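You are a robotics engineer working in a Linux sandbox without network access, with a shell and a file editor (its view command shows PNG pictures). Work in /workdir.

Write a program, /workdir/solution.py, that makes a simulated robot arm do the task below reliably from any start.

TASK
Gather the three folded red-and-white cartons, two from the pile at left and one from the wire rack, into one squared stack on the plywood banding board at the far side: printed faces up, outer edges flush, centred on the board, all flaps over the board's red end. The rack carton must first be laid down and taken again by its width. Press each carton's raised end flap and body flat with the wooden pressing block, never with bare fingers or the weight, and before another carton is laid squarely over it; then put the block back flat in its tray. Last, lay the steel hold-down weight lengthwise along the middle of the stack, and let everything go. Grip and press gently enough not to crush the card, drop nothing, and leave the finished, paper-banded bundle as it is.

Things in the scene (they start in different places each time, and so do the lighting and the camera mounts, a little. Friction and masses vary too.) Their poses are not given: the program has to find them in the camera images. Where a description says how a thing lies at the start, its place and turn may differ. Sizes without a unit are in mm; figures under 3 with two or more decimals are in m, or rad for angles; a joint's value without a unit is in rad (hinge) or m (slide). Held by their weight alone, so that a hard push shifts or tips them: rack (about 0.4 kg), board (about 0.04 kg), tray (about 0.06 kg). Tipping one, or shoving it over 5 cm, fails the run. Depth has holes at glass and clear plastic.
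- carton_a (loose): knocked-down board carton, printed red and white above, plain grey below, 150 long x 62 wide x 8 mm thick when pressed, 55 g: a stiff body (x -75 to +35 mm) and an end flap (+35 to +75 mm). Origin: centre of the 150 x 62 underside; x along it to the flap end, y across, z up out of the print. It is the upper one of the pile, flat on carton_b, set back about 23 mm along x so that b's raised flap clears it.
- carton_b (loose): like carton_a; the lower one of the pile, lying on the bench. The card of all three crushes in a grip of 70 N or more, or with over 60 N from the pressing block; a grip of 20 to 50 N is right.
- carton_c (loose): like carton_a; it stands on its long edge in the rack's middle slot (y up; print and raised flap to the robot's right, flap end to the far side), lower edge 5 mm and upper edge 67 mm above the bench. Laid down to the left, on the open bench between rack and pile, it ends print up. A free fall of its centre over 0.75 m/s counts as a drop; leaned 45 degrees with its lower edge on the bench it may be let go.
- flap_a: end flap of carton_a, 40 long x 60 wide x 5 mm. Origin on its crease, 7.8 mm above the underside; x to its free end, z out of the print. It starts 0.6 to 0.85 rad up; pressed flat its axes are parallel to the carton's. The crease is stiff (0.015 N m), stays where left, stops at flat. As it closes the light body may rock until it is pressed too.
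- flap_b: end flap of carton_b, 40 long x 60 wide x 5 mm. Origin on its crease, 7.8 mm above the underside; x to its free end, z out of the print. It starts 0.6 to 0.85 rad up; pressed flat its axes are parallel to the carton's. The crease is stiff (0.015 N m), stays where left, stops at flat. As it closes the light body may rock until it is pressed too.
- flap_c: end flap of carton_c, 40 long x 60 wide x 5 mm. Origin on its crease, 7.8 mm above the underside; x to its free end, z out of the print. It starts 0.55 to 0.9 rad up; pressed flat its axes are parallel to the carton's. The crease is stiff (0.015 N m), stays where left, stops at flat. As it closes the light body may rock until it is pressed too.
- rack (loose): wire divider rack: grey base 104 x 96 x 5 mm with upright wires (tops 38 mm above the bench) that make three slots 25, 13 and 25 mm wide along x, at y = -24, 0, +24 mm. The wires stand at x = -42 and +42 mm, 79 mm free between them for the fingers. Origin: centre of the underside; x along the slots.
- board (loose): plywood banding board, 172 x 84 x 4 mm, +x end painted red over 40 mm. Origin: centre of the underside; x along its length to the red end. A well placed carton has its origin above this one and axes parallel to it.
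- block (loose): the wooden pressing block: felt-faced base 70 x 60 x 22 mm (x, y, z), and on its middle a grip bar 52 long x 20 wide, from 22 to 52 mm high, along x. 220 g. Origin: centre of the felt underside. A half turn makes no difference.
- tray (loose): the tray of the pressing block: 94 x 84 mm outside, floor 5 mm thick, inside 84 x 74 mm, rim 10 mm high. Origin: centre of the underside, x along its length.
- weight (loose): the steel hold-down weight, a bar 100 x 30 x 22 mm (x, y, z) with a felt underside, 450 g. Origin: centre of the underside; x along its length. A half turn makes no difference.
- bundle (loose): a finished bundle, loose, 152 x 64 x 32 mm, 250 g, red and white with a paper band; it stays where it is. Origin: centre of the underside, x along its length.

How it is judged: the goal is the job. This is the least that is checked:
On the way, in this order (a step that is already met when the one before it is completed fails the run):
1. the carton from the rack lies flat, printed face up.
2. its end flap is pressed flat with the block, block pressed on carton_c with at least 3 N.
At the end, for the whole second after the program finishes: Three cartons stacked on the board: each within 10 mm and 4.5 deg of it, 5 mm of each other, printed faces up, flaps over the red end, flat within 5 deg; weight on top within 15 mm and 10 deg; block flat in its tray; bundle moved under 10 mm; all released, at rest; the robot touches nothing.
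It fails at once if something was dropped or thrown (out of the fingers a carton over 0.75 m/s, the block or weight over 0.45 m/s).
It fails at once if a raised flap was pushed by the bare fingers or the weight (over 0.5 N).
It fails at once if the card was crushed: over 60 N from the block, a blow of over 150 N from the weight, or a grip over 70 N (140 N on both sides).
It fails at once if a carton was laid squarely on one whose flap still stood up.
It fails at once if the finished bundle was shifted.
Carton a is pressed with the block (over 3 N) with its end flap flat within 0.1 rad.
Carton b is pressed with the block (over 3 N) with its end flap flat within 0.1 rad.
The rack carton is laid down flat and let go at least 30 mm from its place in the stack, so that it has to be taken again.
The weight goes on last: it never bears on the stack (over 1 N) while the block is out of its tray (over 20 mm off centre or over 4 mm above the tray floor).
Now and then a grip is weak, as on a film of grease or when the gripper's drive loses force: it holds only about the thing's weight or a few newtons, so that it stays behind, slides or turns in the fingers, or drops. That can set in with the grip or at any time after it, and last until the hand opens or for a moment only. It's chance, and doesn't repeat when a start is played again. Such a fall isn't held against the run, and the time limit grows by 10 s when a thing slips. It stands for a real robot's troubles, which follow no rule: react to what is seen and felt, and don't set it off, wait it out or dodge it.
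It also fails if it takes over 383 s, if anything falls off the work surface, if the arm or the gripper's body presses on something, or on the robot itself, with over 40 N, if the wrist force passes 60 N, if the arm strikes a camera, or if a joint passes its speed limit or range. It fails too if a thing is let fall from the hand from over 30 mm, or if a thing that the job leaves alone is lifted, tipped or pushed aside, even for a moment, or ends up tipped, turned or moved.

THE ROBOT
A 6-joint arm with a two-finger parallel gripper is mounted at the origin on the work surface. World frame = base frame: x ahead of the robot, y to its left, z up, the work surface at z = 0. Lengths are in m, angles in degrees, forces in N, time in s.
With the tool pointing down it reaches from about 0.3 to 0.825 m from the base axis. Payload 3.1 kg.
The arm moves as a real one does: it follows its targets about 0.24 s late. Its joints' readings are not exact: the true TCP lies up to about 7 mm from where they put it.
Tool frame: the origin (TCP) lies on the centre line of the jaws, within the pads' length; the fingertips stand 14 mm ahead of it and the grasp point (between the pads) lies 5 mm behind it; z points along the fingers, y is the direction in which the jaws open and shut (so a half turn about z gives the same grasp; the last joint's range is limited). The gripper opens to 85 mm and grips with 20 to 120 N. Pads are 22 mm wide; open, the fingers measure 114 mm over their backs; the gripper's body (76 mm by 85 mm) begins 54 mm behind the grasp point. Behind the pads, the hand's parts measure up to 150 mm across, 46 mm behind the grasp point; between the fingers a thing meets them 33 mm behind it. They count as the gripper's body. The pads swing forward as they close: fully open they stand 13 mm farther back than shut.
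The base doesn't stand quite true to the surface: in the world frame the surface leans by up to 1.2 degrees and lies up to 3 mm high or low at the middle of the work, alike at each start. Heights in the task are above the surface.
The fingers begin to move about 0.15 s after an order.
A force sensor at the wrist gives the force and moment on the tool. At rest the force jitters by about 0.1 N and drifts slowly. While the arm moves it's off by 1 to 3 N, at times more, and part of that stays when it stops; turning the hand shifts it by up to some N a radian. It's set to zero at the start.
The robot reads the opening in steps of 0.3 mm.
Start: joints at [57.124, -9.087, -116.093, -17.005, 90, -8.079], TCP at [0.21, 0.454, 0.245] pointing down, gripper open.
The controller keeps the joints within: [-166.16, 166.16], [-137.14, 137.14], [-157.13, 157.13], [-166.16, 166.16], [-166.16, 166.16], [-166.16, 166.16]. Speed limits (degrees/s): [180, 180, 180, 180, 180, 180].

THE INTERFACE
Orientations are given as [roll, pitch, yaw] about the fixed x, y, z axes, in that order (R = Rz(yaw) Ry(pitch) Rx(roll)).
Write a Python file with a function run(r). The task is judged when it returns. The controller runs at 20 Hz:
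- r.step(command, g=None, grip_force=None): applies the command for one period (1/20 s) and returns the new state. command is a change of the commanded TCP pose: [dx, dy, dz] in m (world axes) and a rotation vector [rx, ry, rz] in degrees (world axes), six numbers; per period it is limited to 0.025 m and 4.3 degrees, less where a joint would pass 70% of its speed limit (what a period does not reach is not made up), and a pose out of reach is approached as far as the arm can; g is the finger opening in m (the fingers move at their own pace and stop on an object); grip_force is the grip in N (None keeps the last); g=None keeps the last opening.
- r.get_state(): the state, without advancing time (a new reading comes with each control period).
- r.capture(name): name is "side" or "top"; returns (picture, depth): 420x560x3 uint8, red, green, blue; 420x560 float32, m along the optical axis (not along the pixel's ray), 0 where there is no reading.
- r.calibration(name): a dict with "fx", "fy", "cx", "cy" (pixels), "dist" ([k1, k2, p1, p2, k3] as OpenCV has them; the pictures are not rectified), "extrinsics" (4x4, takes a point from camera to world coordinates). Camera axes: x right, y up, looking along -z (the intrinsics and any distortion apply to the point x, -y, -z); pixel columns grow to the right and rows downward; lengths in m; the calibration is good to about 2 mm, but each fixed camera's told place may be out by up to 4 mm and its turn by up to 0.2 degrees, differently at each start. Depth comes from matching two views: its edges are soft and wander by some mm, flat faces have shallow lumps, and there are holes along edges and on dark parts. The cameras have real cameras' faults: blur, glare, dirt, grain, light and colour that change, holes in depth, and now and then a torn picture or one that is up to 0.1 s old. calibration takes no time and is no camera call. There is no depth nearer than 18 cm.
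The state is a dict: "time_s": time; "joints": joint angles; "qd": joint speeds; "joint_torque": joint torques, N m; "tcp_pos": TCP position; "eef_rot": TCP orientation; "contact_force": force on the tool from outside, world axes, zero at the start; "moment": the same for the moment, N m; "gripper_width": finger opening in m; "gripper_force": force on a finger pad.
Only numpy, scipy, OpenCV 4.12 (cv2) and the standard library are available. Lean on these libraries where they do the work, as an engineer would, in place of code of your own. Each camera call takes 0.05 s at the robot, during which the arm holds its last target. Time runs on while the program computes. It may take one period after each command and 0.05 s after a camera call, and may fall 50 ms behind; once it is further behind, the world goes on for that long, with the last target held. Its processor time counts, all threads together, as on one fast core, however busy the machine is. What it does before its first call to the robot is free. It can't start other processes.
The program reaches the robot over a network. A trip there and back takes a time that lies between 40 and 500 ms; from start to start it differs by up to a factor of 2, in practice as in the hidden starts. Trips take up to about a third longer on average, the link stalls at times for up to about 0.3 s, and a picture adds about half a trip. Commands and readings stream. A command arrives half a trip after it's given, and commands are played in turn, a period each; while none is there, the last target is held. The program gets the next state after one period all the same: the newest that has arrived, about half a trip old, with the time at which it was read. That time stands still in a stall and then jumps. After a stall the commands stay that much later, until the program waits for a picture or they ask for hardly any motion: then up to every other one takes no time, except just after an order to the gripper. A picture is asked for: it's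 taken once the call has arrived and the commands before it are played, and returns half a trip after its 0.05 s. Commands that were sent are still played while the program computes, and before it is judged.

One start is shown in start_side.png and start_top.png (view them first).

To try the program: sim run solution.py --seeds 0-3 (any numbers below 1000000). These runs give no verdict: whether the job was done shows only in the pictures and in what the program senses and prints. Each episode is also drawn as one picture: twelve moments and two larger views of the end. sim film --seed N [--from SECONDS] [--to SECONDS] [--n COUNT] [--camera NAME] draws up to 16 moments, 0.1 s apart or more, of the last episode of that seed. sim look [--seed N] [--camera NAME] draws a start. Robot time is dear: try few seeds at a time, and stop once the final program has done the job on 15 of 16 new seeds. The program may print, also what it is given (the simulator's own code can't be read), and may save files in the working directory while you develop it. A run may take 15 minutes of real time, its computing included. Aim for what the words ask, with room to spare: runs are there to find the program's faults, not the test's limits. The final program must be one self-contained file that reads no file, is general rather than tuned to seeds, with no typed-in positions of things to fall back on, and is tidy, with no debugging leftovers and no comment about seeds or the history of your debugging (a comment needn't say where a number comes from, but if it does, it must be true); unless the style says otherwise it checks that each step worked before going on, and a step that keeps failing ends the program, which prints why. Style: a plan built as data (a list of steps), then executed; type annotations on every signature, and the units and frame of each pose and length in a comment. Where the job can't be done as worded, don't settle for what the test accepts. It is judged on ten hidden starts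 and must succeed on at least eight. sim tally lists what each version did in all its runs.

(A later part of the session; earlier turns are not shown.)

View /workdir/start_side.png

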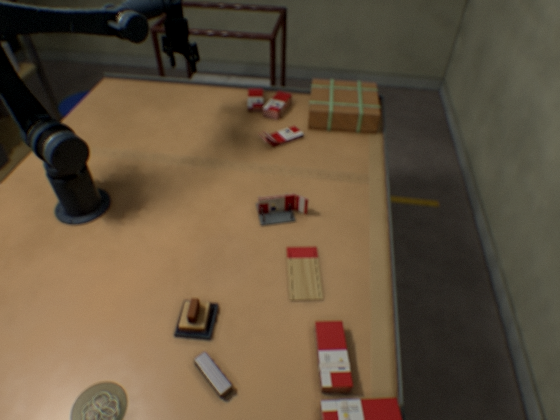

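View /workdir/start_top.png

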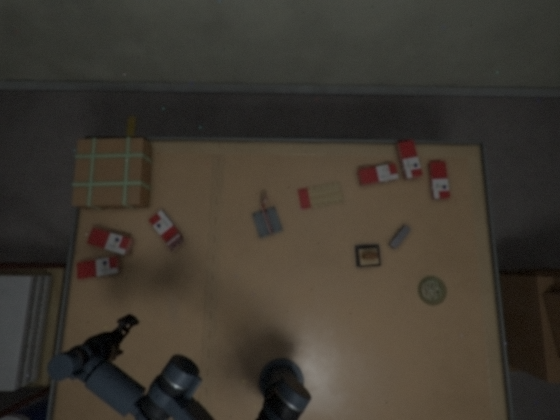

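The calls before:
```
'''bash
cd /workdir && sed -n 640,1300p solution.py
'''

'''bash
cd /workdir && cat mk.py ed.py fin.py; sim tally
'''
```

```text
WRIST_LIMIT = np.radians(156)  # of the last joint, with a margin
TRAVEL_Z = 0.095  # m, bench frame: the empty hand clears everything at this height
PARK = pose_of(0.25, 0.30, 0.15)  # m, bench frame: out of both cameras' way
FAST, CARRY, SLOW = 0.25, 0.16, 0.07  # m/s, mean over a move
TURN_RATE = np.radians(48)  # rad/s, mean over a move
FEEL_SPEED, CREEP = 0.008, 0.0008  # m/s, fastest and slowest descent by feel
BREAK_AWAY = 0.012  # m, a rise that overcomes the joints' friction and ends a contact
JAW_SPEED = 0.05  # m/s, near a thing
PRESS_FORCE = 14.0  # N


def kinematics(joints: Array) -> tuple[Array, Array]:
    """The tool's transform (world frame) and the Jacobian at the given joint angles."""
    turn, point, axes, pivots = np.eye(3), np.zeros(3), [], []
    for axis, link, angle in zip(JOINT_AXES, LINKS, joints):
        axes.append(turn @ axis)
        pivots.append(point)
        turn = turn @ cv2.Rodrigues(axis * angle)[0]
        point = point + turn @ link
    tool = np.eye(4)
    tool[:3, :3], tool[:3, 3] = turn @ FLANGE, point
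    return tool, np.hstack([np.cross(axes, point - np.array(pivots)), axes]).T


def twist(start: Array, end: Array) -> Array:
    """Shift (m) and rotation vector (rad), in world axes, from one transform to another."""
    return np.r_[end[:3, 3] - start[:3, 3], Rotation.from_matrix(end[:3, :3] @ start[:3, :3].T).as_rotvec()]


def outwards(pose: Array, distance: float) -> Array:
    """The pose moved away from the base axis by distance (m)."""
    return np.r_[pose[:2] * (1 + distance / np.linalg.norm(pose[:2])), pose[2:]]


def base_angle(pose: Array) -> float:
    """About where the first joint stands (rad) with the hand at the pose (bench frame)."""
    return float(np.arctan2(pose[Y], pose[X]) - np.arcsin(LINKS[0, 1] / np.linalg.norm(pose[:2])))


def wrist_angle(pose: Array) -> float:
    """About where the last joint stands (rad) with the hand at the pose (bench frame)."""
    return wrap(base_angle(pose) - pose[YAW])


def with_wrist(pose: Array, angle: float) -> Array:
    """The pose (bench frame) with the yaw that puts the last joint at angle (rad)."""
    return np.r_[pose[:YAW], base_angle(pose) - angle]


def half_turned(pose: Array) -> Array:
    """The same grasp with the fingers swapped."""
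    return pose * [1, 1, 1, -1, -1, 1] + pose_of(yaw=np.pi)


def tip_setback(opening: float) -> float:
    """How far (m) the fingertips stand behind their shut position at an opening (m)."""
    link, inset = 0.055, 0.0067  # m
    return float(np.sqrt(link ** 2 - inset ** 2) - np.sqrt(link ** 2 - (opening / 2 - inset) ** 2))


class Arm:
    """Moves the hand through poses in the bench frame."""

    def __init__(self, robot: Any) -> None:
        self.robot = robot
        self.state = robot.get_state()
        # The start's joint angles are known, so the first reading gives the encoders' errors.
        self.encoder_error = np.radians(self.state["joints"]) - START_JOINTS
        self.joints = START_JOINTS.copy()
        self.sent = kinematics(START_JOINTS)[0]  # the controller's target, world frame
        self.bench = np.eye(4)  # from the bench frame to the world frame
        self.pose = self.pose_at(START_JOINTS)  # the hand's target, bench frame
        self.opening, self.grip = 0.085, 30.0  # m, N
        self.held: tuple[str, float] | None = None  # name, and width (m) between the pads

    def pose_at(self, joints: Array) -> Array:
        """The hand's pose (bench frame) at the true joint angles (rad)."""
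        hand = np.linalg.inv(self.bench) @ kinematics(joints)[0] @ np.linalg.inv(HAND_TO_TOOL)
        return outwards(np.r_[hand[:3, 3], Rotation.from_matrix(hand[:3, :3]).as_euler("xyz")], -SHORTFALL)

    def set_bench(self, frame: Array) -> None:
        self.bench = frame
        self.pose = self.pose_at(self.joints)

    @property
    def measured(self) -> Array:
        return self.pose_at(np.radians(self.state["joints"]) - self.encoder_error)

    @property
    def lift_force(self) -> float:
        return float(self.state["contact_force"][2])

    @property
    def stiffness(self) -> float:
        """N per m by which the target lies below a hard contact."""
        return 3900 / float(self.pose[:2] @ self.pose[:2])

    def tick(self, pose: Array) -> None:
        """One control period towards the pose (bench frame)."""
        goal = self.bench @ matrix(outwards(pose, SHORTFALL)) @ HAND_TO_TOOL
        for _ in range(2):
            tool, jacobian = kinematics(self.joints)
            self.joints = self.joints + np.linalg.solve(jacobian, twist(tool, goal))
        target = kinematics(self.joints + self.encoder_error)[0]
        change = twist(self.sent, target)
        self.state = self.robot.step(np.r_[change[:3], np.degrees(change[3:])].tolist(), self.opening, self.grip)
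        self.pose, self.sent = pose, target
        if self.held and self.state["gripper_width"] < 0.85 * self.held[1] - 0.002:
            raise Mishap(f"{self.held[0]} slipped out of the fingers")

    def wait(self, seconds: float) -> None:
        for _ in range(round(seconds / PERIOD)):
            self.tick(self.pose)

    def wait_for(self, condition: Callable[[], bool], seconds: float) -> None:
        for _ in range(round(seconds / PERIOD)):
            self.tick(self.pose)
            if condition():
                return

    def settle(self) -> None:
        self.wait_for(lambda: np.linalg.norm(self.measured[:3] - self.pose[:3]) < 0.0008, 2.0)

    def follow(self, path: Callable[[float], Array], seconds: float) -> None:
        """Run along path(0 to 1), starting and stopping softly."""
        count = int(np.ceil(seconds / PERIOD))
        for i in range(1, count + 1):
            self.tick(path((1 - np.cos(np.pi * i / count)) / 2))

    def move(self, goal: Array, speed: float) -> None:
        """Swing round the base to the goal (bench frame) at speed (m/s), the last joint within its range."""
        start, goal = (with_wrist(pose, wrist_angle(pose)) for pose in (self.pose, goal))
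        line = arc(start[:2], goal[:2], np.linspace(0, 1, 9))
        pace = 8 * np.linalg.norm(np.diff(line, axis=0), axis=1).max()
        length = np.hypot(pace, goal[Z] - start[Z])
        turn = max(np.linalg.norm(goal[3:] - start[3:]), 0.7 * abs(wrist_angle(goal) - wrist_angle(start)))
        self.follow(lambda s: np.r_[arc(start[:2], goal[:2], np.array([s]))[0], (start + s * (goal - start))[2:]],
                    max(length / speed, turn / TURN_RATE, 2.2 * np.sqrt(length), 0.2))

    def rise(self, z: float, speed: float) -> None:
        """Go straight up to z (m, bench frame), unless the hand is higher already."""
        if z > self.pose[Z]:
            self.move(at_height(self.pose, z), speed)

    def travel(self, goal: Array, opening: float) -> None:
        """Take the empty hand over everything and down to the goal (bench frame), set to opening (m)."""
        self.rise(TRAVEL_Z, FAST)
        self.opening = opening
        self.move(at_height(goal, max(TRAVEL_Z, goal[Z] + 0.04)), FAST)
        self.move(goal, CARRY / 2)

    def park(self) -> None:
        self.rise(TRAVEL_Z, FAST)
        self.move(with_wrist(PARK, np.clip(wrist_angle(self.pose), -0.8, 0.8)), FAST)

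    def feel(self, expected: float, lowest: float, hold: float, notice: float = 3.0) -> float | None:
        """Lower the hand until it bears on something with notice (N), then keep about hold (N) on it.

        expected and lowest are heights of the hand (m, bench frame). Returns the height of the contact,
        or None if there was none. Readings come late, so the target is kept only a little below the
        latest one: that bounds the force, however slow the link is."""
        self.settle()
        self.wait(0.1)
        unloaded = self.lift_force
        fast, gentle = (0.0003 + newtons / self.stiffness for newtons in (28, 12))  # m
        for _ in range(round(40 / PERIOD)):
            z = self.measured[Z]
            if self.lift_force - unloaded > notice:
                self.tick(at_height(self.pose, z - 0.0002 - hold / self.stiffness))
                return z
            if z < lowest:
                break
            floor = max(z - fast, min(min(z, expected) - gentle, self.pose[Z] - CREEP * PERIOD))
            self.tick(at_height(self.pose, float(np.clip(floor, self.pose[Z] - FEEL_SPEED * PERIOD, self.pose[Z]))))
        return None

    def press(self, expected: float) -> float:
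        """Press down briefly; expected and the result are heights of the hand (m, bench frame) at contact."""
        contact = self.feel(expected, expected - 0.008, PRESS_FORCE, 0.6 * PRESS_FORCE)
        if contact is None:
            raise Mishap("the block met no resistance")
        self.wait(0.6)
        return contact

    def ramp_jaws(self, start: float, end: float) -> None:
        """Move the fingers slowly from one opening (m) to another."""
        for self.opening in np.linspace(start, end, 2 + int(abs(end - start) / JAW_SPEED / PERIOD))[1:]:
            self.tick(self.pose)

    def close_on(self, name: str, width: float, force: float) -> None:
        """Grip a thing of the given width (m) with force (N)."""
        self.grip = force
        self.ramp_jaws(self.opening, max(width - 0.006, 0.0))
        self.opening = 0.0
        self.wait_for(lambda: self.state["gripper_force"] > 0.6 * force, 1.5)
        self.wait(0.15)
        opening, grip = self.state["gripper_width"], self.state["gripper_force"]
        if abs(opening - width) > 0.005 or grip < 0.5 * force:
            raise Mishap(f"bad grip on {name}: {1000 * opening:.0f} mm, {grip:.0f} N")
        self.held = name, width

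    def release(self, opening: float) -> None:
        """Let go by opening the fingers to opening (m)."""
        self.held = None
        self.ramp_jaws(min(self.state["gripper_width"], opening), opening)
        self.wait_for(lambda: self.state["gripper_width"] > opening - 0.004, 2.0)

    def recover(self) -> None:
        """After a mishap: set down whatever is still between the fingers and open them."""
        carrying, self.held = self.held is not None, None
        self.wait_for(lambda: self.state["gripper_width"] < 0.002, 2.5 if carrying else 0.1)
        width = self.state["gripper_width"]
        if self.opening == 0 and width > 0.002:
            if carrying:
                self.feel(0.0, 0.002, 2.0)
            self.release(min(width + 0.02, 0.085))


# ---------------------------------------------------------------- the job

@dataclass(frozen=True)
class Grasp:
    """How a thing is taken from above; lengths in m, in its own frame."""
    width: float
    opening: float  # on the way in
    force: float  # N
    tips: float  # height of the fingertips
    places: tuple[float, ...]  # x of the pads, best first
    hover: float  # height from which it is lowered by feel, in case it has slid in the fingers or fallen
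    leeway: float  # how much higher it may be taken if the fingers lack room
    radius: float  # room that it and the fingers need while it is carried


CARTON_GRASP = Grasp(CARTON_WIDTH, 0.081, 35, 0.0018, (-0.008, -0.022, 0.006, -0.036), 0.013, 0.004, 0.092)
GRASPS = {"carton_a": CARTON_GRASP, "carton_b": CARTON_GRASP, "carton_c": CARTON_GRASP,
          "block": Grasp(0.020, 0.046, 50, 0.025, (0.0,), 0.016, 0.015, 0.060),
          "weight": Grasp(0.030, 0.056, 70, 0.004, (0.0, 0.012, -0.012), 0.020, 0.010, 0.065)}
STACK = ("carton_a", "carton_b", "carton_c")  # bottom to top
BOARD_THICK = 0.004  # m
HURRY = 280.0  # s, after which no time is spent on the finest corrections
CLEARANCE = 0.014  # m between a carried thing and whatever it passes over
APPROACH = 0.008  # m above an expected contact, from where the hand goes on slowly
OVERSHOOT = 0.004  # m below an expected contact, where feeling for it ends
SHIFTED = 0.0015  # m, a press that ends further than this from its expected height is not trusted
LET_GO = 0.014  # m by which the fingers open to release a thing
# Spread over the arm's reach: about where to touch the bench (xy) and how unsure its height is (m, bench frame).
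PROBES = (((0.44, 0.28), 0.007), ((0.70, 0.0), 0.0045), ((0.42, -0.22), 0.004))
BODY_PRESS_X, FLAP_PRESS_X = -0.025, 0.044  # m, the block's centre in the carton's frame
LEAN = np.radians(50)  # of the rack carton from upright, when it is let go
EDGE_GRASP = (-0.010, 0.013, CARTON_THICK / 2)  # m, the fingertips in the rack carton's frame
EDGE_OPENING = 0.040  # m, of the fingers on the way to that grasp
DRAW_ASIDE = 0.040  # m along the bench, by which the hand leaves the leaning carton


class Job:
    """The actions of the plan and the checks on them."""

    def __init__(self, robot: Any) -> None:
        self.arm, self.scene = Arm(robot), Scene(robot)
        self.seen_plane = self.scene.survey()  # the bench as z = plane . (x, y, 1), m, world frame
        self.plane = self.seen_plane.copy()  # the same, corrected by touch
        self.bias = np.zeros(2)  # m, bench frame: where the hand has to go minus where the cameras say
        self.bias_variance = 0.0025 ** 2 * np.eye(2)  # m^2
        self.bench_felt = False
        self.pressed: set[str] = set()
        self.placings = dict.fromkeys(STACK, 0)
        self.calibrate()

    def calibrate(self) -> None:
        """Tell the arm where the bench frame is. Cameras that misjudge the slope are turned by as much,
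        which shifts what they see."""
        shift = (self.plane - self.seen_plane)[:2] * np.mean([camera.frame[2, 3] for camera in self.scene.cameras])
        self.arm.set_bench(plane_frame(self.plane) @ matrix(pose_of(*(shift + self.bias))))

    def look(self) -> None:
        self.arm.park()
        self.scene.look()

    # -- finding room

    def free_spot(self, near: Array, needs: Array, yaws: Sequence[float], *ignored: str) -> Array:
        """The pose on the bench closest to near (m, bench frame) that has room around it.

        needs holds rows of x, y (m, in that pose's frame) and the greatest height (m) allowed there.
        yaws are counted from the direction away from the base, best first."""
        heights = widened(self.scene.obstacles(*ignored), 0.008)
        spots = lattice(np.arange(0.36, 0.70, 0.01), np.arange(-0.3, 0.5, 0.01))  # m, bench frame
        spots = spots[np.abs(np.linalg.norm(spots, axis=1) - 0.57) < 0.16]
        options = sorted((np.linalg.norm(spot - near) + 0.03 * rank, *spot, np.arctan2(spot[1], spot[0]) + yaw)
                         for spot in spots for rank, yaw in enumerate(yaws))
        for _, x, y, yaw in options:
            if np.all(heights[cells(lay_out(needs[:, :2], np.array([[x, y]]), yaw))] <= needs[:, 2]):
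                return pose_of(x, y, yaw=yaw)
        raise Failure("there is no free room on the bench")

    def route(self, goal: Array, radius: float, name: str) -> tuple[list[Array], float]:
        """Stops (xy, m, bench frame) on the way to the goal that keep a carried thing over bare bench
< truncated lines 298-348 >
...st = self.route(hand, GRASPS[name].radius, name)
        z = max(tallest + CLEARANCE + above, self.arm.pose[Z] + BREAK_AWAY, hand[Z])  # m, bench frame
        self.arm.rise(z, SLOW)
        start = self.arm.pose
        for stop in stops:
            first, second = np.linalg.norm(stop - start[:2]), np.linalg.norm(stop - hand[:2])
            wrist = np.average([wrist_angle(start), wrist_angle(hand)], weights=[second, first])
            self.arm.move(with_wrist(pose_of(*stop, z), wrist), CARRY)
        self.arm.move(at_height(hand, z), CARRY)
        self.arm.move(hand, SLOW)

    def put(self, thing: Thing, hand: Array, above: float) -> None:
        """Set the held thing down so that it lies as given; hand and above as for carry."""
        grasp = GRASPS[thing.name]
        self.carry(thing.name, hand + pose_of(z=grasp.hover), above)
        if self.arm.feel(hand[Z], hand[Z] - OVERSHOOT, 2.0) is None:
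            print(f"felt nothing under {thing.name}")
        self.arm.release(grasp.width + LET_GO)
        self.scene.expect(thing)

    def transfer(self, name: str, goal: Array) -> None:
        """Take the thing from where it lies to the goal pose (bench frame)."""
        thing = self.scene.locate(name)
        point = self.grasp_point(thing)
        start, end = shifted(thing.pose, *point), shifted(goal, *point)
        turn = self.easiest(start, end)
        self.take(name, turn(start))
        self.put(replace(thing, pose=goal), turn(end), point[2])

    def turned_alike(self, name: str, goal: Array) -> Array:
        """The goal (bench frame) of a thing to which a half turn makes no difference, turned as the thing lies."""
        yaw = self.scene.locate(name).pose[YAW]
        return np.r_[goal[:YAW], yaw + wrap(goal[YAW] - yaw, np.pi)]

    # -- actions

    def feel_bench(self) -> None:
        """Touch the bench at three free spots, since the cameras' heights are some mm out."""
        room = lattice(np.linspace(-0.04, 0.04, 11), np.linspace(-0.07, 0.07, 17))
        room = np.c_[room, np.where(np.abs(room[:, 1]) < 0.04, 0.001, 0.02)]  # m, around the shut fingers
        rows, heights = [], []
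        for near, doubt in PROBES:
            spot = self.free_spot(np.array(near), room, [0.0])
            self.arm.travel(at_height(spot, doubt), 0.0)
            z = self.arm.feel(doubt, -doubt - 0.003, -2.0)
            if z is None:
                raise Mishap("felt no bench where the cameras show it")
            point = apply(self.arm.bench, np.r_[spot[:2], z])  # m, world frame
            rows.append([*point[:2], 1])
            heights.append(point[2])
            self.arm.rise(0.02, SLOW)
            trust = 0.06 * np.eye(2, 3)  # m, the weight of the cameras' slopes against the touches
            self.plane = np.linalg.lstsq(np.vstack([rows, trust]), np.r_[heights, trust @ self.seen_plane],
                                         rcond=None)[0]
            self.calibrate()
        self.bench_felt = True

    def lay_down(self) -> None:
        """Lay the rack carton on the open bench, to the left, print up."""
        carton = self.scene.locate("carton_c")
        # m, own frame: bare bench under it, and on its left only what stays below the leaning hand
        room = lattice(np.arange(-0.096, 0.097, 0.008), np.arange(-0.072, 0.25, 0.008))
        room = np.c_[room, np.interp(room[:, 1], [0.09, 0.10, 0.17, 0.24], [0.001, 0.005, 0.005, 0.07])]
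        room = room[(room[:, 1] < 0.07) | (np.abs(room[:, 0]) < 0.07)]
        between = np.mean([self.scene.things[name].pose[:2] for name in ("rack", "carton_a")], axis=0)
        spot = self.free_spot(between, room, np.radians([-10, -30, 10, -50]), "carton_c")
        if carton.tilt < np.pi / 4:
            self.transfer("carton_c", spot)
        else:
            self.lean_over(carton, spot)

    def lean_over(self, carton: Thing, spot: Array) -> None:
        """Take the standing carton by its upper edge and tip it down to the pose spot (bench frame)."""
        upright = pose_of(roll=-np.pi / 2)  # from the carton's pose to the hand's
        edge = shifted(spot, y=-CARTON_WIDTH / 2) + pose_of(roll=np.pi / 2 - LEAN)
        hand = shifted(shifted(edge, y=CARTON_WIDTH / 2), *EDGE_GRASP) + upright
        self.arm.travel(shifted(carton.pose, *EDGE_GRASP) + upright, EDGE_OPENING)
        self.arm.settle()
        self.scene.disturb(carton.name)
        self.arm.close_on(carton.name, CARTON_THICK, CARTON_GRASP.force)
        self.arm.rise(self.arm.pose[Z] + RACK_TOP + CLEARANCE, SLOW)
        way = cells(arc(self.arm.pose[:2], hand[:2], np.linspace(0, 1, 20)))
        tallest = widened(self.scene.obstacles(carton.name), 0.18)[way].max()  # m, within 0.18 m of the way
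        z = max(self.arm.pose[Z], hand[Z] + tallest + CLEARANCE)  # m, bench frame
        # Leaned as soon as it is clear of the wires, it tends to land print up should it slip.
        self.arm.move(at_height(self.arm.pose, z) - pose_of(roll=LEAN), CARRY)
        self.arm.move(at_height(hand, z), CARRY)
        self.arm.move(hand + pose_of(z=APPROACH), SLOW)
        self.arm.feel(hand[Z], hand[Z] - OVERSHOOT, 0.0)
        self.arm.release(CARTON_THICK + LET_GO)
        self.scene.things[carton.name] = replace(carton, pose=spot)
        # As the hand draws aside, the carton slides down the lower finger.
        self.arm.move(self.arm.pose + pose_of(*DRAW_ASIDE * heading(spot[YAW] + np.pi / 2)), SLOW / 2)
        self.arm.rise(TRAVEL_Z, CARRY)

    def place_in_stack(self, name: str) -> Array:
        """The pose (bench frame) in which the named carton belongs."""
        level = STACK.index(name)
        under = STACK[level - 1] if level else "board"
        if not level or np.linalg.norm((self.scene.locate(name).pose - self.scene.things[under].pose)[:2]) > 0.03:
            self.scene.locate(under)
        lower = np.array([self.scene.things[other].pose for other in STACK[:level] or ("board",)])
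        yaw = lower[0, YAW] + wrap(lower[:, YAW] - lower[0, YAW]).mean()
        return pose_of(*lower[:, :2].mean(0), BOARD_THICK + level * CARTON_THICK, yaw=yaw)

    def stack(self, name: str) -> None:
        """Put a carton in its place, and learn from where it ends up how the cameras and the arm differ."""
        source, goal = self.scene.locate(name).pose, self.place_in_stack(name)
        self.transfer(name, goal)
        self.placings[name] += 1
        self.look()
        error = self.scene.locate(name).pose[:2] - goal[:2]
        if np.linalg.norm(error) < 0.012:
            # The jaws centre the carton across; along it, the error made in taking it is carried over.
            effect = np.outer(heading(goal[YAW]), heading(source[YAW])) - np.eye(2)
            gain = self.bias_variance @ effect.T @ np.linalg.inv(
                effect @ self.bias_variance @ effect.T + 0.0012 ** 2 * np.eye(2))
            self.bias = self.bias + gain @ error
            self.bias_variance = (np.eye(2) - gain @ effect) @ self.bias_variance + 0.0004 ** 2 * np.eye(2)
            self.calibrate()

    def press_cartons(self) -> None:
        """With the block, press every carton that still needs it; then put the block back."""
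        cartons = [self.scene.locate(name) for name in STACK if not self.is_pressed(name)]
        block, home = self.scene.locate("block"), self.place_in_tray()
        point = self.grasp_point(block)
        hand = shifted(block.pose, *point)
        self.take("block", self.easiest(hand)(hand))
        for carton in cartons:
            self.press_carton(carton, point[2])
        hand = shifted(home, *point)
        self.put(replace(block, pose=home), self.easiest(hand)(hand), point[2])

    def press_carton(self, carton: Thing, above: float) -> None:
        """Press the body, then flap and body together; above is the hand's height (m) over the felt.

        A contact at the wrong height means that the block has slid or turned in the fingers."""
        grasp = GRASPS["block"]
        body, flap = (shifted(carton.pose, x=x, z=CARTON_THICK + above) for x in (BODY_PRESS_X, FLAP_PRESS_X))
        turn = self.easiest(body, flap)

        def on_tip(angle: float) -> Array:
            """The hand's pose on the arc of the flap's tip, along which the block does not drag the carton."""
            return turn(shifted(flap, x=FLAP_LENGTH * (np.cos(angle) - 1), z=FLAP_LENGTH * np.sin(angle)))

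        first, last = max(carton.flap + 0.1, 1.0), 0.07  # rad
        for _ in range(2):
            self.carry("block", turn(body) + pose_of(z=grasp.hover), above)
            contact = self.arm.press(body[Z])
            if abs(contact - body[Z]) > SHIFTED:
                self.regrip_block(turn(body))
                contact = self.arm.press(body[Z])
            flap[Z] = contact + (FLAP_PRESS_X - BODY_PRESS_X) * matrix(carton.pose)[2, 0]
            self.arm.rise(on_tip(first)[Z] + APPROACH, SLOW)
            self.arm.move(on_tip(first) + pose_of(z=APPROACH), CARRY)
            self.arm.move(on_tip(first), SLOW)
            self.arm.follow(lambda s: on_tip(first + s * (last - first)), 1.6)
            contact = self.arm.press(flap[Z])
            self.scene.expect(replace(carton, flap=0.0))
            if abs(contact - flap[Z]) < SHIFTED:
                self.pressed.add(carton.name)
                return

    def regrip_block(self, hand: Array) -> None:
        """Let the block settle flat where it stands and take it afresh at the hand pose (bench frame)."""
        print("the block has shifted in the fingers: taking it afresh")
        grasp = GRASPS["block"]
        self.arm.release(grasp.width + LET_GO)
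        self.arm.rise(self.arm.pose[Z] + BREAK_AWAY, SLOW)
        self.arm.settle()
        self.arm.move(hand, SLOW)
        self.arm.settle()
        self.arm.close_on("block", grasp.width, grasp.force)
        self.arm.rise(hand[Z] + BREAK_AWAY, SLOW)

    def place_in_tray(self) -> Array:
        """The pose (bench frame) in which the block belongs."""
        return self.turned_alike("block", shifted(self.scene.locate("tray").pose, z=TRAY_FLOOR))

    def place_on_stack(self) -> Array:
        """The pose (bench frame) in which the weight belongs."""
        return self.turned_alike("weight", shifted(self.scene.things[STACK[-1]].pose, z=CARTON_THICK))

    def return_block(self) -> None:
        self.transfer("block", self.place_in_tray())

    def lay_weight(self) -> None:
        self.transfer("weight", self.place_on_stack())

    # -- checks

    def lies_at(self, name: str, goal: Array, distance: float, degrees: float) -> bool:
        """Whether the thing lies flat within distance (m) and degrees of the goal."""
        thing = self.scene.locate(name)
        return bool(np.linalg.norm(thing.pose[:2] - goal[:2]) < distance and abs(thing.pose[Z] - goal[Z]) < 0.003
                    and abs(wrap(thing.pose[YAW] - goal[YAW])) < np.radians(degrees) and thing.tilt < LEVEL)

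    def is_bench_felt(self) -> bool:
        return self.bench_felt

    def is_laid_down(self) -> bool:
        """The rack carton lies flat on the bench, with room around it for the fingers."""
        carton = self.scene.locate("carton_c")
        room = lattice(np.arange(-0.092, 0.093, CELL), np.arange(-0.056, 0.057, CELL))  # m, own frame
        around = self.scene.obstacles("carton_c")[cells(lay_out(room, carton.pose[None, :2], carton.pose[YAW]))]
        return carton.tilt < LEVEL and carton.pose[Z] < 0.002 and not around.any()

    def is_on_board(self) -> bool:
        """The bottom carton is within 0.008 m of its place, near enough for pressing."""
        self.scene.locate(STACK[0])
        return self.lies_at(STACK[0], self.place_in_stack(STACK[0]), 0.008, 4)

    def is_stacked(self, name: str) -> bool:
        """Squared in its place; a little more is allowed after two corrections or when time is short."""
        self.scene.locate(name)
        lenient = self.placings[name] > 2 or self.arm.state["time_s"] > HURRY
        distance, degrees = (0.0035, 2.5) if lenient else (0.003, 2.0) if name == STACK[0] else (0.002, 1.5)  # m
        return self.lies_at(name, self.place_in_stack(name), distance, degrees)

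    def is_pressed(self, name: str) -> bool:
        return self.scene.locate(name).flap < FLAP_FLAT and name in self.pressed

    def are_pressed(self) -> bool:
        self.scene.locate("block")
        return all(map(self.is_pressed, STACK))

    def is_block_home(self) -> bool:
        return self.lies_at("block", self.place_in_tray(), distance=0.008, degrees=8)  # m

    def is_weighted(self) -> bool:
        return self.lies_at("weight", self.place_on_stack(), distance=0.006, degrees=4)  # m

    def is_finished(self) -> bool:
        top = STACK[-1]
        return (self.lies_at(top, self.place_in_stack(top), distance=0.005, degrees=3)  # m
                and self.is_weighted() and self.is_block_home())


# ---------------------------------------------------------------- the plan

@dataclass(frozen=True)
class Step:
    """act is repeated, with a fresh look after each try, until done holds."""
    title: str
    act: Callable[[Job], None]
    done: Callable[[Job], bool]
    tries: int = 5


def stacking(title: str, name: str) -> Step:
    return Step(title, partial(Job.stack, name=name), partial(Job.is_stacked, name=name))


PLAN = [
    Step("feel the height of the bench", Job.feel_bench, Job.is_bench_felt, tries=2),
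    Step("lay the rack carton down", Job.lay_down, Job.is_laid_down),
    Step("put the pile's upper carton on the board", partial(Job.stack, name="carton_a"), Job.is_on_board),
    Step("press the three cartons flat", Job.press_cartons, Job.are_pressed),
    Step("put the block back in its tray", Job.return_block, Job.is_block_home),
    stacking("square the bottom carton on the board", "carton_a"),
    stacking("stack the pile's lower carton", "carton_b"),
    stacking("stack the rack carton", "carton_c"),
    Step("lay the weight on the stack", Job.lay_weight, Job.is_weighted),
    Step("check the finished work", Job.look, Job.is_finished, tries=1),
]


def execute(job: Job, step: Step) -> None:
    """Carry out one step; raises Failure when its tries are used up."""
    reason = "it did not come out right"
    for tries_left in range(step.tries, -1, -1):
        try:
            if job.scene.stale:
                job.look()
            if step.done(job):
                print(f"{job.arm.state['time_s']:5.0f} s  done: {step.title}")
                return
            if tries_left:
                step.act(job)
        except Mishap as mishap:
            reason = str(mishap)
            print(f"{job.arm.state['time_s']:5.0f} s  mishap: {reason}")
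            job.arm.recover()
            job.scene.stale = True
    raise Failure(f"could not {step.title}: {reason}")


def run(r: Any) -> None:
    try:
        job = Job(r)
        for step in PLAN:
            execute(job, step)
    except Failure as failure:
        print(f"stopped: {failure}")
```

```text
# builds dbg.py = solution.py + instrumentation
s=open('solution.py').read()
s+='''
import pickle as _pk
_U=np.array([1e3]*3+[57.3]*3); _G={'log':[],'looks':[],'fr':[]}
np.set_printoptions(suppress=True,linewidth=200,precision=1)
def _t(): return _G['log'][-1][1]['time_s'] if _G['log'] else 0
_tick=Arm.tick; _I={'n':{},'prev':None,'t':0,'until':0}
def _tk(self,pose):
    if self.held and not _I['prev']: _I['n'][self.held[0]]=_I['n'].get(self.held[0],0)+1; _I['t']=0
    _I['prev']=self.held; _I['t']+=1; keep=self.opening
    if self.held and (self.held[0],_I['n'][self.held[0]],_I['t']) in INJ: _I['until']=len(_G['log'])+7; _I['w']=self.held[1]+.008; print('  INJECT',self.held[0],self.pose*_U)
    if len(_G['log'])<_I['until']: self.opening=_I['w']
    try: _tick(self,pose)
    finally: self.opening=keep; _G['log'].append((pose.copy(),self.state,self.opening,self.held))
Arm.tick=_tk
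_feel=Arm.feel
def _f(self,e,l,*f):
    t=_t(); z=_feel(self,e,l,*f); _G.setdefault('feels',[]).append((len(_G['log']),0))
    print(f"  {_t():.0f} feel {_t()-t:.1f}s dz={None if z is None else round(1e3*(z-e),1)} {self.held and self.held[0]}"); return z
Arm.feel=_f
_loc=Scene.locate
def _l(self,name):
    if name in self.fresh: return _loc(self,name)
    old=self.things[name]; t=_loc(self,name); d=t.pose-old.pose; d[5]=wrap(d[5])
    _G['looks'].append((len(_G['fr']),name,[(k.name,k.pose,k.flap) for k in self.things.values()],[c.frame for c in self.cameras]))
    print(f"  {_t():.0f} {name} {t.pose*_U} d={(d*_U)[[0,1,5]]} flap {t.flap:.2f} mis {1e3*misfit(t,self.others(name),self.cameras):.1f}"); return t
Scene.locate=_l
_cal=Job.calibrate
def _c(self): _cal(self); print('  bias',self.bias*1e3,'plane',self.plane*1e3)
Job.calibrate=_c
class _R:
    def __init__(s,r): s.r=r
    def __getattr__(s,n): return getattr(s.r,n)
    def capture(s,n):
        f=s.r.capture(n); _G['fr'].append((n,(f[0],(f[1]*1e4).clip(0,65000).astype('u2')))); return f
_run=run
def run(r):
    _G['cal']={n:r.calibration(n) for n in('top','side')}
    try: _run(_R(r))
    finally:
        L=_G['log']
        print('peakF',[round(max(np.linalg.norm(l[1]['contact_force']) for l in L[i-1:i+30])) for i,_ in _G.get('feels',[])],'grip',round(max([l[1]['gripper_force'] for l in L if l[3] and 'carton' in l[3][0]]+[0])))
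        fn=f"d/run_{_G['cal']['top']['extrinsics'][0,3]*1e5:.0f}.pkl"; print(fn); fr=_G.pop('fr'); _pk.dump(_G,open(fn,'wb')); [_pk.dump(fr[i:i+48],open(fn+f'.{i//48}','wb')) for i in range(0,len(fr),48)]
'''
import sys
open(sys.argv[1] if len(sys.argv)>1 else 'dbg.py','w').write(s+'\nINJ='+(sys.argv[2] if len(sys.argv)>2 else '[]')+'\n')
s=open('solution.py').read()
def rep(a,b):
    global s
    assert s.count(a)==1,(a,s.count(a)); s=s.replace(a,b)
def between(a,b,new):
    global s
    i=s.index(a); j=s.index(b,i); s=s[:i]+new+s[j:]
def save(): open('solution.py','w').write(s)
# crops of the simulator's own end pictures around the stack
import sys,cv2,numpy as np
R=[]
for f in sys.argv[1:]:
    im=cv2.imread(f); a=cv2.resize(im[850:1010,210:480],None,fx=2.2,fy=2.2,interpolation=cv2.INTER_CUBIC); b=cv2.resize(im[850:1110,760:1000],(325,352),interpolation=cv2.INTER_CUBIC)
    t=np.hstack([a[:352],b]); cv2.putText(t,f.split('_')[-1][:-4],(5,25),0,.9,(255,255,255),2); R.append(t)
if len(R)%2: R.append(R[0]*0)
cv2.imwrite('pics/g.png',np.vstack([np.hstack(R[i:i+2]) for i in range(0,len(R),2)]))
version 1, cap.py: 6 runs, on seeds 0-5; peak wrist force 0 N, highest fall 0 mm, largest shift of a thing to be left alone 0 mm
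version 2, e1.py: 3 runs, on seeds 0-2; peak wrist force 60 N, highest fall 0 mm, largest shift of a thing to be left alone 0 mm
version 3, dbg.py: 1 runs, on seeds 1; peak wrist force 37 N, highest fall 4 mm, largest shift of a thing to be left alone 0 mm
version 4, dbg.py: 3 runs, on seeds 0,2,4; peak wrist force 38 N, highest fall 4 mm, largest shift of a thing to be left alone 0 mm
version 5, dbg.py: 4 runs, on seeds 10-13; peak wrist force 28 N, highest fall 4 mm, largest shift of a thing to be left alone 4 mm
version 6, inj1.py: 1 runs, on seeds 20; peak wrist force 27 N, highest fall 30 mm, largest shift of a thing to be left alone 0 mm
version 7, inj2.py: 1 runs, on seeds 21; peak wrist force 28 N, highest fall 34 mm, largest shift of a thing to be left alone 0 mm
version 8, inj1.py: 1 runs, on seeds 20; peak wrist force 28 N, highest fall 24 mm, largest shift of a thing to be left alone 0 mm
version 9, inj2.py: 1 runs, on seeds 21; peak wrist force 29 N, highest fall 36 mm, largest shift of a thing to be left alone 0 mm
version 10, dbg.py: 2 runs, on seeds 22-23; peak wrist force 30 N, highest fall 3 mm, largest shift of a thing to be left alone 3 mm
version 11, dbg.py: 5 runs, on seeds 30-33,108; peak wrist force 46 N, highest fall 5 mm, largest shift of a thing to be left alone 31 mm
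version 12, solution.py as it stands: 16 runs, on seeds 100-115; peak wrist force 46 N, highest fall 5 mm, largest shift of a thing to be left alone 10 mm
```

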